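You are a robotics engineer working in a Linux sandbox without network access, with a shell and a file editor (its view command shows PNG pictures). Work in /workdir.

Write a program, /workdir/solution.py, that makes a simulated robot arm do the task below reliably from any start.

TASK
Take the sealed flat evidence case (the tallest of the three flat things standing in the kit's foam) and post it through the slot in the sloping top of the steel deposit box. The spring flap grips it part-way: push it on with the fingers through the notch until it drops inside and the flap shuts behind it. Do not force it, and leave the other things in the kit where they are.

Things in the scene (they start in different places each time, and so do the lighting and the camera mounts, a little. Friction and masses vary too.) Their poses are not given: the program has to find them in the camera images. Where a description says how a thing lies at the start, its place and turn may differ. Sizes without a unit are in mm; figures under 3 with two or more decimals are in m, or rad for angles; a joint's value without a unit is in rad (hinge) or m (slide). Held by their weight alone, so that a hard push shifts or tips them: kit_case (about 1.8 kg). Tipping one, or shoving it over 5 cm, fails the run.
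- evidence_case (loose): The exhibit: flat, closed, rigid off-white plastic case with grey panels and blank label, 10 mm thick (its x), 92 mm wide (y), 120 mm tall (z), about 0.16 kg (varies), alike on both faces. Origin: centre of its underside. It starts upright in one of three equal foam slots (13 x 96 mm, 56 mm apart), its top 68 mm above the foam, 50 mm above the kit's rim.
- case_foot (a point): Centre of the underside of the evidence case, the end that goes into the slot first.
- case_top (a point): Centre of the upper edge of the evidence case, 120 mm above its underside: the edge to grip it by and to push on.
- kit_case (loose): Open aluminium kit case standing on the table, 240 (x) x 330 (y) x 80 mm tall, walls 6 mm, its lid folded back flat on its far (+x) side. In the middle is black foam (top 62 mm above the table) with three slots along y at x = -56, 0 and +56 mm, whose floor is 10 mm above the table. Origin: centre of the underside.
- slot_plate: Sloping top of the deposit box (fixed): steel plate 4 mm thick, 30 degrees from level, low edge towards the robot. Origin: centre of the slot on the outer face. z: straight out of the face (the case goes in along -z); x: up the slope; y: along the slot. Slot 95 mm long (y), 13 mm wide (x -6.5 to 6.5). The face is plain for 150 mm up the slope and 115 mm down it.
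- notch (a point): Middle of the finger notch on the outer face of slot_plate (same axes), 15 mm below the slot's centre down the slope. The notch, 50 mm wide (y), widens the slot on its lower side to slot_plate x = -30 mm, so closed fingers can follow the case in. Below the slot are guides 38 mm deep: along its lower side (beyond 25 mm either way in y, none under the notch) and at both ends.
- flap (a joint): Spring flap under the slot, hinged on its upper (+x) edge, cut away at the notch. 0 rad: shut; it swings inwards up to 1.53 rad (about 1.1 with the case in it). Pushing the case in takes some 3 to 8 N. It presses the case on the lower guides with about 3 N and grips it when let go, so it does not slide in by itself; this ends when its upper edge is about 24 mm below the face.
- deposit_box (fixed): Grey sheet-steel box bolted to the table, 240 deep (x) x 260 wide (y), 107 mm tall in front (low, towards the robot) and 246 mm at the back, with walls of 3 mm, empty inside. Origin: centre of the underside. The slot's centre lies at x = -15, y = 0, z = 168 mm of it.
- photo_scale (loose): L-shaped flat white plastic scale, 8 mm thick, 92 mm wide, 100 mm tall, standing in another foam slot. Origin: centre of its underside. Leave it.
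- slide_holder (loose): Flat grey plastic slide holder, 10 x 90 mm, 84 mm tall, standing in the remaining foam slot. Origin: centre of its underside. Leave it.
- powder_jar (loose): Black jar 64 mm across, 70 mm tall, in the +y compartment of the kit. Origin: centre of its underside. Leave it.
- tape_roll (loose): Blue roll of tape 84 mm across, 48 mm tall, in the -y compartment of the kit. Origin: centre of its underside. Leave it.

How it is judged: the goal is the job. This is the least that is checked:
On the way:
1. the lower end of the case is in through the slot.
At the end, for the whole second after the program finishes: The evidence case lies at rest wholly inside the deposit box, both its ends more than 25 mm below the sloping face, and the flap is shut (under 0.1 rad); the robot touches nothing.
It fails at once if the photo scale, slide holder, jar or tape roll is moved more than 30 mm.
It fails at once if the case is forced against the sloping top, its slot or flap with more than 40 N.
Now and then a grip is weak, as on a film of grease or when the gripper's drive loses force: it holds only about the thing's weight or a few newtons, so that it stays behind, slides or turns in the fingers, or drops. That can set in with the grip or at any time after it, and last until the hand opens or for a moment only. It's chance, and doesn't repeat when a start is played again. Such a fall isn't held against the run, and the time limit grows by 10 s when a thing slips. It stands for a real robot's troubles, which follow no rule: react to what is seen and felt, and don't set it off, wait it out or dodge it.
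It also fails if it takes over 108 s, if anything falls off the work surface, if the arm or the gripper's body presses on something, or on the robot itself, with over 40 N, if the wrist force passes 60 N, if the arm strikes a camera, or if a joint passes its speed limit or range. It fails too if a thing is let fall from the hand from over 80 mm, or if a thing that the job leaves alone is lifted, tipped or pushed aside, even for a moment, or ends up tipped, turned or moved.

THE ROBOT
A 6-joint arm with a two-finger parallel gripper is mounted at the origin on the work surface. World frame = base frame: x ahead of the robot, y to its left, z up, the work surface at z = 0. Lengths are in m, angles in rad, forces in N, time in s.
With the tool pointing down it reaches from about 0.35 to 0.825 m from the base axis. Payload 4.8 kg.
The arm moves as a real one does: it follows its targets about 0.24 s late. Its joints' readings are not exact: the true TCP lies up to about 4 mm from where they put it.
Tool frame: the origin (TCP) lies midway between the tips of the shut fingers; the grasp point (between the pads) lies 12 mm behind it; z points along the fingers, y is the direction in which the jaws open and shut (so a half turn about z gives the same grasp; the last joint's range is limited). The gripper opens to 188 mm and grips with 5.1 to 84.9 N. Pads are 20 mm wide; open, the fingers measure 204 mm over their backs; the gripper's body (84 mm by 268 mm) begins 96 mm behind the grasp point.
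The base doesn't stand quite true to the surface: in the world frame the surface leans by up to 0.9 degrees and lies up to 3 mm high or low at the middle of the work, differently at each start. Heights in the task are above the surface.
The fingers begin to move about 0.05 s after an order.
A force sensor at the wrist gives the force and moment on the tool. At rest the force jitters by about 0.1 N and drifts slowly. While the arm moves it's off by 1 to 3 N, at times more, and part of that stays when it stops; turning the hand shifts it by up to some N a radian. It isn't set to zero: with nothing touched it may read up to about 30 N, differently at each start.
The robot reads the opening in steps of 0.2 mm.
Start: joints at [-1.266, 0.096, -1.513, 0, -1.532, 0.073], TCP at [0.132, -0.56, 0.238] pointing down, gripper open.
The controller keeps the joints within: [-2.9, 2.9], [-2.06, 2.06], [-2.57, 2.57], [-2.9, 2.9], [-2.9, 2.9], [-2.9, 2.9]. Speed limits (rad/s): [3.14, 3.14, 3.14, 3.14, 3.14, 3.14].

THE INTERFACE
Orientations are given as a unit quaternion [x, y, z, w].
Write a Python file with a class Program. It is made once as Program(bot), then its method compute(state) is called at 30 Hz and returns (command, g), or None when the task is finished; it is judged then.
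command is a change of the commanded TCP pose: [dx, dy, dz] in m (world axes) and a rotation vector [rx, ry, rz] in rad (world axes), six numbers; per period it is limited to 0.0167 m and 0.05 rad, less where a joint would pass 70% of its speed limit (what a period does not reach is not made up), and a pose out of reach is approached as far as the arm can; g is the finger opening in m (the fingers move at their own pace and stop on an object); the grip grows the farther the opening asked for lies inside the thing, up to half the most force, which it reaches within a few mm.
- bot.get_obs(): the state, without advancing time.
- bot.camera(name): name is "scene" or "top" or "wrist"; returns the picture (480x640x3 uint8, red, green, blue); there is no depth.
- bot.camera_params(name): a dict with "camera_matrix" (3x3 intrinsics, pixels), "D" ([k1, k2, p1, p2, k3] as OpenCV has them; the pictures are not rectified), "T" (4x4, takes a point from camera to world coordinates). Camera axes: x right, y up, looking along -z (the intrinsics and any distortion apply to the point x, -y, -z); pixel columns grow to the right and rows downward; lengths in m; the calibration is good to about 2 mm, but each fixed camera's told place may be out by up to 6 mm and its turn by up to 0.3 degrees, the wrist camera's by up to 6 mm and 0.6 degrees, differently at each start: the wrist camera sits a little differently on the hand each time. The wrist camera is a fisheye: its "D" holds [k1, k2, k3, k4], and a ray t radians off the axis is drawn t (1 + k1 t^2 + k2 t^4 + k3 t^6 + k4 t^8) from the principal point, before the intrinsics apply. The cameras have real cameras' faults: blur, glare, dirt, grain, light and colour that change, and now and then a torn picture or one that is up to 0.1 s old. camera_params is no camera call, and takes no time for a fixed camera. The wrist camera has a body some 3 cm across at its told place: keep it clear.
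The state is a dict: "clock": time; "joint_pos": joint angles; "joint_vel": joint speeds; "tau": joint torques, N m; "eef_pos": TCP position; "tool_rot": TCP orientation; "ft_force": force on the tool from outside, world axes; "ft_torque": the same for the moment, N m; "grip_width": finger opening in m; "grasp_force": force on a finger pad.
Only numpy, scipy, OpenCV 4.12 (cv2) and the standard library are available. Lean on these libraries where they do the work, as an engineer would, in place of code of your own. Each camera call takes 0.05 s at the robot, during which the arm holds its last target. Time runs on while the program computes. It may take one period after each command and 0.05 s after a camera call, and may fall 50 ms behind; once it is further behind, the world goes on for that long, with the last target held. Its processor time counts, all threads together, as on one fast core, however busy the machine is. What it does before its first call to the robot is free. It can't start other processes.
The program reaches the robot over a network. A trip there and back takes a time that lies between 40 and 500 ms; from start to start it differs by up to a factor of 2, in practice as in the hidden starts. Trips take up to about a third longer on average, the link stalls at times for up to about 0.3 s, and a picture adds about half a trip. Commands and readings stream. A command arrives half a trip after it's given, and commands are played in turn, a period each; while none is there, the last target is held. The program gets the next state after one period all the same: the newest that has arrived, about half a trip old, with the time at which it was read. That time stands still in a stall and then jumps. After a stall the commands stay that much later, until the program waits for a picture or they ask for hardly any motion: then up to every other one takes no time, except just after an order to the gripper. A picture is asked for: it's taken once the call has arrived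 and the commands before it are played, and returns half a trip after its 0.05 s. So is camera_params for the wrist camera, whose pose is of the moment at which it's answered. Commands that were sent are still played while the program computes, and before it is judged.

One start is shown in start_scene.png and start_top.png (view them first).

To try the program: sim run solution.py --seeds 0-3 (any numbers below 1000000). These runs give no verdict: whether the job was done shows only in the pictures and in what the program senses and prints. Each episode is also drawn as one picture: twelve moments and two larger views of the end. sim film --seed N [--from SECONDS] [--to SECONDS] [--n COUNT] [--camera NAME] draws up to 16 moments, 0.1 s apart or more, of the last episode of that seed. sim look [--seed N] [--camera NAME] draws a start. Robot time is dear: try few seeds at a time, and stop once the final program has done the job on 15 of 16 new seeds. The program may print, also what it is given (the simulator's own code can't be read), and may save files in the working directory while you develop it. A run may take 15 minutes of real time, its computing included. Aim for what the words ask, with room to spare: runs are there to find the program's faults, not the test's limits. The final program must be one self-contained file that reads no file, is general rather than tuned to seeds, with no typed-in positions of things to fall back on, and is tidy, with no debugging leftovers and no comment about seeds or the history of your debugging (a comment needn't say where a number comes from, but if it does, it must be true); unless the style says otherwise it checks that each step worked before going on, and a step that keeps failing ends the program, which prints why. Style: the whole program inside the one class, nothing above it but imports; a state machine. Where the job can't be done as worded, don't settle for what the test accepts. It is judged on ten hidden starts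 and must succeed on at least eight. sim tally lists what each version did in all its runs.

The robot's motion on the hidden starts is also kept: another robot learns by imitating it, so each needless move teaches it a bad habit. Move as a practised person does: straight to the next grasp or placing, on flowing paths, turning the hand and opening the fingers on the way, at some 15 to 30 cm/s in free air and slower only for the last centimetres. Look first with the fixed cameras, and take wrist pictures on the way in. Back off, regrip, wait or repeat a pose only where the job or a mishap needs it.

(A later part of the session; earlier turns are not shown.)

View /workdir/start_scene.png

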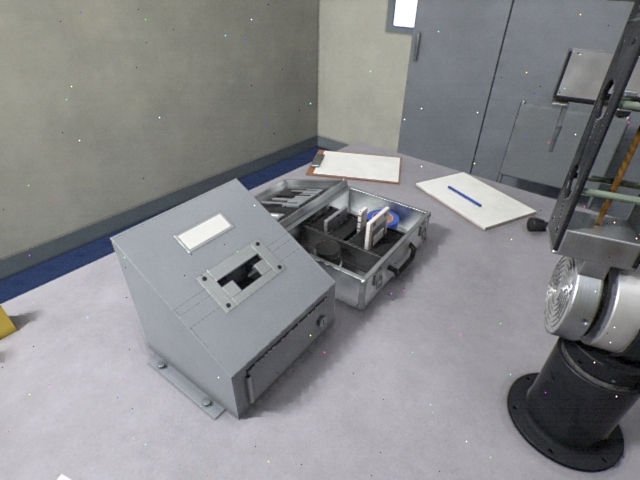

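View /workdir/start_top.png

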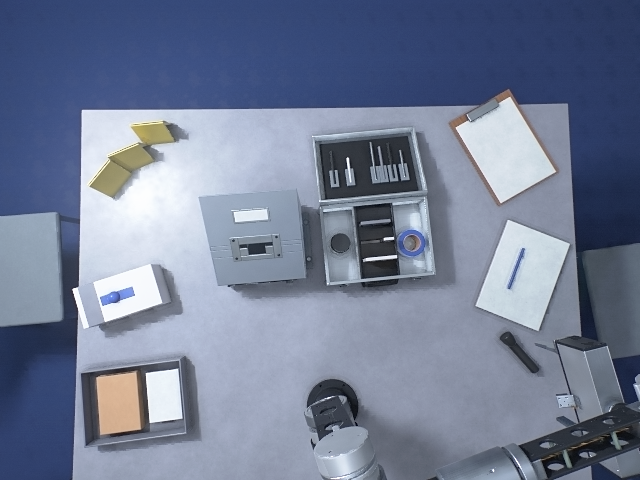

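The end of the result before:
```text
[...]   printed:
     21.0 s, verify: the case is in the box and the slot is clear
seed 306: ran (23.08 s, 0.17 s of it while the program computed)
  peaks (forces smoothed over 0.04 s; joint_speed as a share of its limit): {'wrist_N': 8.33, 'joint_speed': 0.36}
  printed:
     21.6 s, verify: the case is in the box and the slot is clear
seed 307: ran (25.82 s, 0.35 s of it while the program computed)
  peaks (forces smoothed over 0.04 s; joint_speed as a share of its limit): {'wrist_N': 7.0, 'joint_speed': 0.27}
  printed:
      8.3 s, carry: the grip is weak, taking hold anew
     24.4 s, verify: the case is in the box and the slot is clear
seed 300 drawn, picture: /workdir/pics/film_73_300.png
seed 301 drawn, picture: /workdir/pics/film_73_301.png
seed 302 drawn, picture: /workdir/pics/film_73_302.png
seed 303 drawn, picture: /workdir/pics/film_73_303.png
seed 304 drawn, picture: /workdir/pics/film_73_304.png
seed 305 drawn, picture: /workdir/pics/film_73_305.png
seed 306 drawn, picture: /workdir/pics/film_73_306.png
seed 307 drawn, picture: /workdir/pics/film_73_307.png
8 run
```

```bash
cd /workdir && sim run solution.py --seeds 308-315; sim tally | tail -40
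```

View /workdir/pics/film_73_303.png

```text
seed 308: ran (24.09 s, 0.22 s of it while the program computed)
  peaks (forces smoothed over 0.04 s; joint_speed as a share of its limit): {'wrist_N': 7.76, 'joint_speed': 0.26}
  printed:
     22.6 s, verify: the case is in the box and the slot is clear
seed 309: ran (27.43 s, 0.14 s of it while the program computed)
  peaks (forces smoothed over 0.04 s; joint_speed as a share of its limit): {'wrist_N': 6.19, 'joint_speed': 0.25}
  printed:
      9.0 s, carry: the grip is weak, taking hold anew
     25.9 s, verify: the case is in the box and the slot is clear
seed 310: ran (24.2 s, 0.21 s of it while the program computed)
  peaks (forces smoothed over 0.04 s; joint_speed as a share of its limit): {'wrist_N': 5.63, 'joint_speed': 0.34}
  printed:
     22.8 s, verify: the case is in the box and the slot is clear
seed 311: ran (24.27 s, 0.23 s of it while the program computed)
  peaks (forces smoothed over 0.04 s; joint_speed as a share of its limit): {'wrist_N': 8.24, 'joint_speed': 0.22}
  printed:
     22.8 s, verify: the case is in the box and the slot is clear
seed 312: ran (23.07 s, 0.22 s of it while the program computed)
  peaks (forces smoothed over 0.04 s; joint_speed as a share of its limit): {'wrist_N': 5.33, 'joint_speed': 0.28}
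  printed:
     21.7 s, verify: the case is in the box and the slot is clear
seed 313: ran (24.21 s, 0.19 s of it while the program computed)
  peaks (forces smoothed over 0.04 s; joint_speed as a share of its limit): {'wrist_N': 6.86, 'joint_speed': 0.29}
  printed:
     22.8 s, verify: the case is in the box and the slot is clear
seed 314: ran (21.54 s, 0.22 s of it while the program computed)
  peaks (forces smoothed over 0.04 s; joint_speed as a share of its limit): {'wrist_N': 8.0, 'joint_speed': 0.33}
  printed:
     20.1 s, verify: the case is in the box and the slot is clear
seed 315: ran (25.25 s, 0.23 s of it while the program computed)
  peaks (forces smoothed over 0.04 s; joint_speed as a share of its limit): {'wrist_N': 5.98, 'joint_speed': 0.24}
  printed:
     23.8 s, verify: the case is in the box and the slot is clear
seed 308 drawn, picture: /workdir/pics/film_81_308.png
seed 309 drawn, picture: /workdir/pics/film_81_309.png
seed 310 drawn, picture: /workdir/pics/film_81_310.png
seed 311 drawn, picture: /workdir/pics/film_81_311.png
seed 312 drawn, picture: /workdir/pics/film_81_312.png
seed 313 drawn, picture: /workdir/pics/film_81_313.png
seed 314 drawn, picture: /workdir/pics/film_81_314.png
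seed 315 drawn, picture: /workdir/pics/film_81_315.png
8 run
versions 1-20: 45 runs
version 21, dev/logged.py: 1 runs, on seeds 33; peak wrist force 6 N, highest fall 17 mm, largest shift of a thing to be left alone 0 mm
version 22, dev/logged.py: 1 runs, on seeds 34; peak wrist force 18 N, highest fall 23 mm, largest shift of a thing to be left alone 0 mm
version 23, dev/logged.py: 1 runs, on seeds 35; peak wrist force 4 N, highest fall 21 mm, largest shift of a thing to be left alone 0 mm
version 24, dev/logged.py: 1 runs, on seeds 36; peak wrist force 6 N, highest fall 22 mm, largest shift of a thing to be left alone 0 mm
version 25, dev/logged.py: 1 runs, on seeds 37; peak wrist force 8 N, highest fall 26 mm, largest shift of a thing to be left alone 1 mm
version 26, dev/logged.py: 1 runs, on seeds 38; peak wrist force 6 N, highest fall 25 mm, largest shift of a thing to be left alone 1 mm
version 27, dev/logged.py: 3 runs, on seeds 23,31,37; peak wrist force 9 N, highest fall 24 mm, largest shift of a thing to be left alone 1 mm
version 28, dev/logged.py: 1 runs, on seeds 39; peak wrist force 7 N, highest fall 19 mm, largest shift of a thing to be left alone 2 mm
version 29, solution.py: 8 runs, on seeds 200-207; peak wrist force 25 N, highest fall 26 mm, largest shift of a thing to be left alone 1 mm
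version 30, dev/logged.py: 1 runs, on seeds 200; peak wrist force 25 N, highest fall 21 mm, largest shift of a thing to be left alone 1 mm
version 31, dev/logged.py: 1 runs, on seeds 200; peak wrist force 9 N, highest fall 19 mm, largest shift of a thing to be left alone 1 mm
version 32, solution.py as it stands: 16 runs, on seeds 300-315; peak wrist force 9 N, highest fall 27 mm, largest shift of a thing to be left alone 2 mm
```

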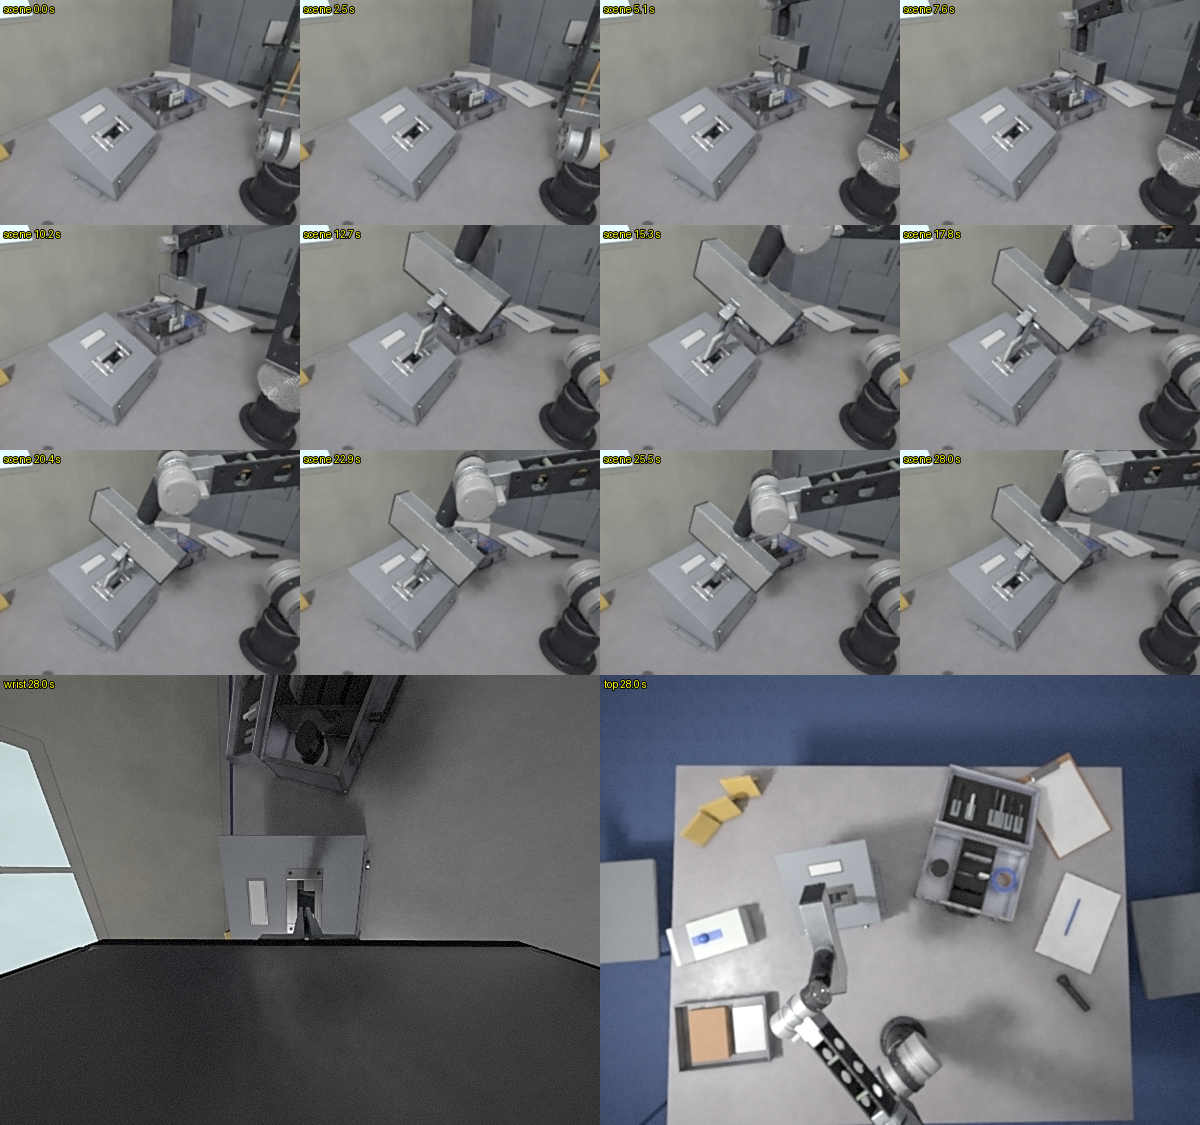

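```bash
cd /workdir && python3 -c "
import cv2,numpy as np,glob
t=[]
for s in range(300,316):
    f=sorted(glob.glob(f'pics/film_*_{s}.png'))[-1]
    im=cv2.imread(f)[675+165:675+275,250:370]
    im=cv2.resize(im,(300,275),interpolation=cv2.INTER_CUBIC)
    cv2.putText(im,str(s),(4,18),0,0.6,(0,255,255),2); t.append(im)
cv2.imwrite('dev/a.png',np.vstack([np.hstack(t[i:i+4]) for i in range(0,16,4)]))"; sed -n 334,475p solution.py
```

View /workdir/dev/a.png

```text
        """The tool's turn in a case or plate frame: pointing down z, jaws along x."""
        return self.pointing_down((0, 0, 0), self.side * np.pi / 2)

    def plate(self):
        return self.box @ self.pose(rotvec=(0, -self.SLOPE, 0))

    def case_in_kit(self):
        x = self.FOAM_SLOTS[np.argmax(self.slot_scores)]
        return self.kit @ self.pose((x, 0, self.CASE_ABOVE_FOAM))

    def wrist_strain(self, side):
        """Roughly the largest angle the last joint needs with the camera on that side."""
        angles = []
        for frame in (self.case, self.plate() @ self.pose((0, 0, 0.13))):
            wrist = self.apply(frame, (0, 0, self.WRIST_LENGTH))
            angles.append(np.arctan2(wrist[1], wrist[0]) + 0.1 - side * np.pi / 2
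                          - np.arctan2(frame[1, 0], frame[0, 0]))
        return np.abs(angles).max()

    def tool_for_foot(self, frame, height):
        """The tool pose that stands the held case on a frame's z axis, its foot at a height."""
        return frame @ self.pose((0, 0, height + self.CASE_LENGTH)) @ np.linalg.inv(self.hold)

    def viewpoint(self):
        """Over the slot, where the camera sees the case's foot against the dark notch."""
        return self.tool_for_foot(self.plate() @ self.pose((-0.008, -0.033 * self.side, 0)), 0.047)

    def foot_height(self):
        return (np.linalg.inv(self.plate()) @ self.tool() @ self.hold)[2, 3] - self.CASE_LENGTH

    def in_notch(self, height):
        return self.plate() @ self.pose((self.PUSH_OFFSET, 0, height)) @ self.hand()

    # ------------------------------------------------------------------ motion

    def holding(self):
        return self.obs["grip_width"] > 0.006

    def firm(self):
        return self.obs["grasp_force"] > 20

    def load(self, free):
        return np.linalg.norm(self.obs["ft_force"] - free)

    def command(self, goal):
        step = np.r_[(goal - self.target)[:3, 3], self.turn_between(self.target, goal)]
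        self.target = goal
        return step

    def wait(self, seconds, until=lambda: False):
        for _ in range(round(seconds * self.RATE)):
            if until():
                return
            yield np.zeros(6)

    def shut(self):
        self.opening = 0.0
        yield from self.wait(1.5, lambda: self.obs["grip_width"] < 0.002 or self.firm())

    def open(self, width):
        self.opening = width
        yield from self.wait(1.5, lambda: self.obs["grip_width"] > width - 0.004)

    @staticmethod
    def leg(goal, speed, lead=0.0, bulge=(0, 0, 0)):
        """One stretch of a move; it starts lead seconds before the previous one ends."""
        return dict(goal=goal, speed=speed, lead=lead, bulge=np.array(bulge, float))

    def arc(self, start, goal, lead=0.0):
        """A leg through free air, bowed just enough to clear the box and the robot's base."""
        u = np.linspace(0, 1, 25)[:, None]
        bow = 4 * u * (1 - u)
        line = start[:3, 3] + u * (goal - start)[:3, 3]
        outward = np.r_[line[12, :2], 0] / np.linalg.norm(line[12, :2])
        nearest = np.linalg.norm(line[:, :2], axis=1)
        bulge = outward * 1.1 * max(min(0.39, nearest[0], nearest[-1]) - nearest.min(), 0)
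        parts = [(x, y, z) for x in (-0.045, 0.045) for y, z in ((0, 0), (-0.135, -0.1), (0.135, -0.1))]
        if self.hold is not None:
            parts += list(self.apply(self.hold, [(0, y, -self.CASE_LENGTH) for y in (-0.046, 0.046)]))
        turns = Rotation.from_rotvec(u * self.wrist_turn(start, goal)).as_matrix() @ start[:3, :3]
        offsets = np.einsum("nij,kj->kni", turns, parts)
        for _ in range(25):
            x, y, z = self.apply(np.linalg.inv(self.box), line + bow * bulge + offsets).T
            over = (abs(x - 0.015) < 0.145) & (abs(y) < 0.155) & (bow > 0.2)
            if not np.any(over & (z < x * np.tan(self.SLOPE) + 0.03)):
                break
            bulge[2] += 0.01
        return self.leg(goal, self.TRAVEL_SPEED, lead, bulge)

    def wrist_turn(self, start, goal):
        """The turn between two tool poses, the way round that the last joint's range allows."""
        turn = self.turn_between(start, goal)
        swing = np.arctan2(goal[1, 3], goal[0, 3]) - np.arctan2(start[1, 3], start[0, 3])
        if abs(turn[2]) > 1.5 and abs(self.obs["joint_pos"][5] + swing - turn[2]) > np.pi:
            turn *= 1 - 2 * np.pi / np.linalg.norm(turn)
        return turn

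    def plan(self, legs):
        """Poses, one per period, along legs whose smooth speed profiles overlap."""
        start, end_tick, parts = self.target, 0, []
        for leg in legs:
            shift, turn = (leg["goal"] - start)[:3, 3], self.wrist_turn(start, leg["goal"])
            length = np.hypot(np.linalg.norm(shift), 2.3 * np.linalg.norm(leg["bulge"]))
            cruise = max(length / leg["speed"], np.linalg.norm(turn) / 1.3, 0.15)
            ramp = np.clip(2.6 * length / cruise, 0.27, 0.7)
            profile = np.convolve(np.ones(int(np.ceil(cruise * self.RATE))),
                                  np.hanning(round(ramp * self.RATE) + 2)[1:-1])
            first = max(end_tick - round(leg["lead"] * self.RATE), 0)
            parts.append((first, np.cumsum(profile) / profile.sum(), shift, turn, leg["bulge"]))
            start, end_tick = leg["goal"], max(end_tick, first + len(profile))
        poses = np.tile(self.target, (end_tick, 1, 1))
        for first, progress, shift, turn, bulge in parts:
            u = np.r_[np.zeros(first), progress, np.ones(end_tick - first - len(progress))][:, None]
            poses[:, :3, 3] += u * shift + 4 * u * (1 - u) * bulge
            poses[:, :3, :3] = Rotation.from_rotvec(u * turn).as_matrix() @ poses[:, :3, :3]
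        return poses

    def move(self, *legs, stop=lambda: False):
        """Follow the legs. Returns False if the stop condition cut the move short."""
        for goal in self.plan(legs):
            if stop():
                return False
            yield self.command(goal)
        return True

    # ------------------------------------------------------------------ pictures

    def make_view(self, picture, params, camera_pose, fisheye):
        grey = cv2.cvtColor(picture, cv2.COLOR_RGB2GRAY).astype(np.float32) / 255
        grey /= max(np.percentile(grey[:300:4, ::4], 90), 0.2) / 0.85
        return dict(grey=cv2.GaussianBlur(grey, (0, 0), 0.7),
                    light=cv2.GaussianBlur(grey ** 2, (0, 0), 0.8),
                    K=params["camera_matrix"], D=params["D"], T=camera_pose, fisheye=fisheye)

    def fixed_view(self, name):
        params = self.bot.camera_params(name)
        return self.make_view(self.bot.camera(name), params, params["T"], False)

    def wrist_view(self):
        picture = self.bot.camera("wrist")
        self.obs = self.bot.get_obs()
        return self.make_view(picture, self.wrist_params, self.tool() @ self.mount, True)
```

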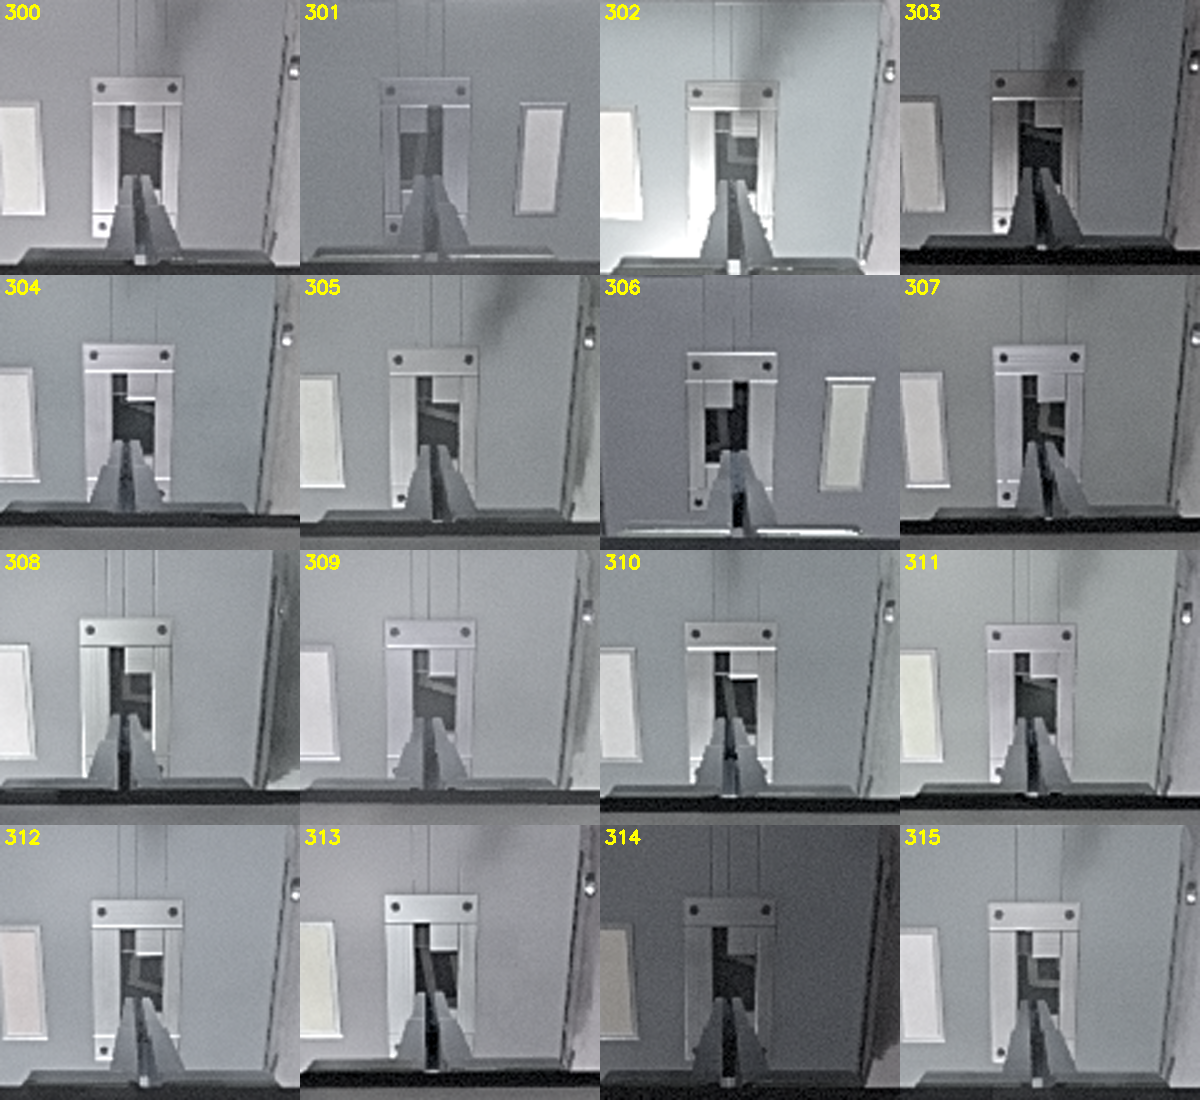

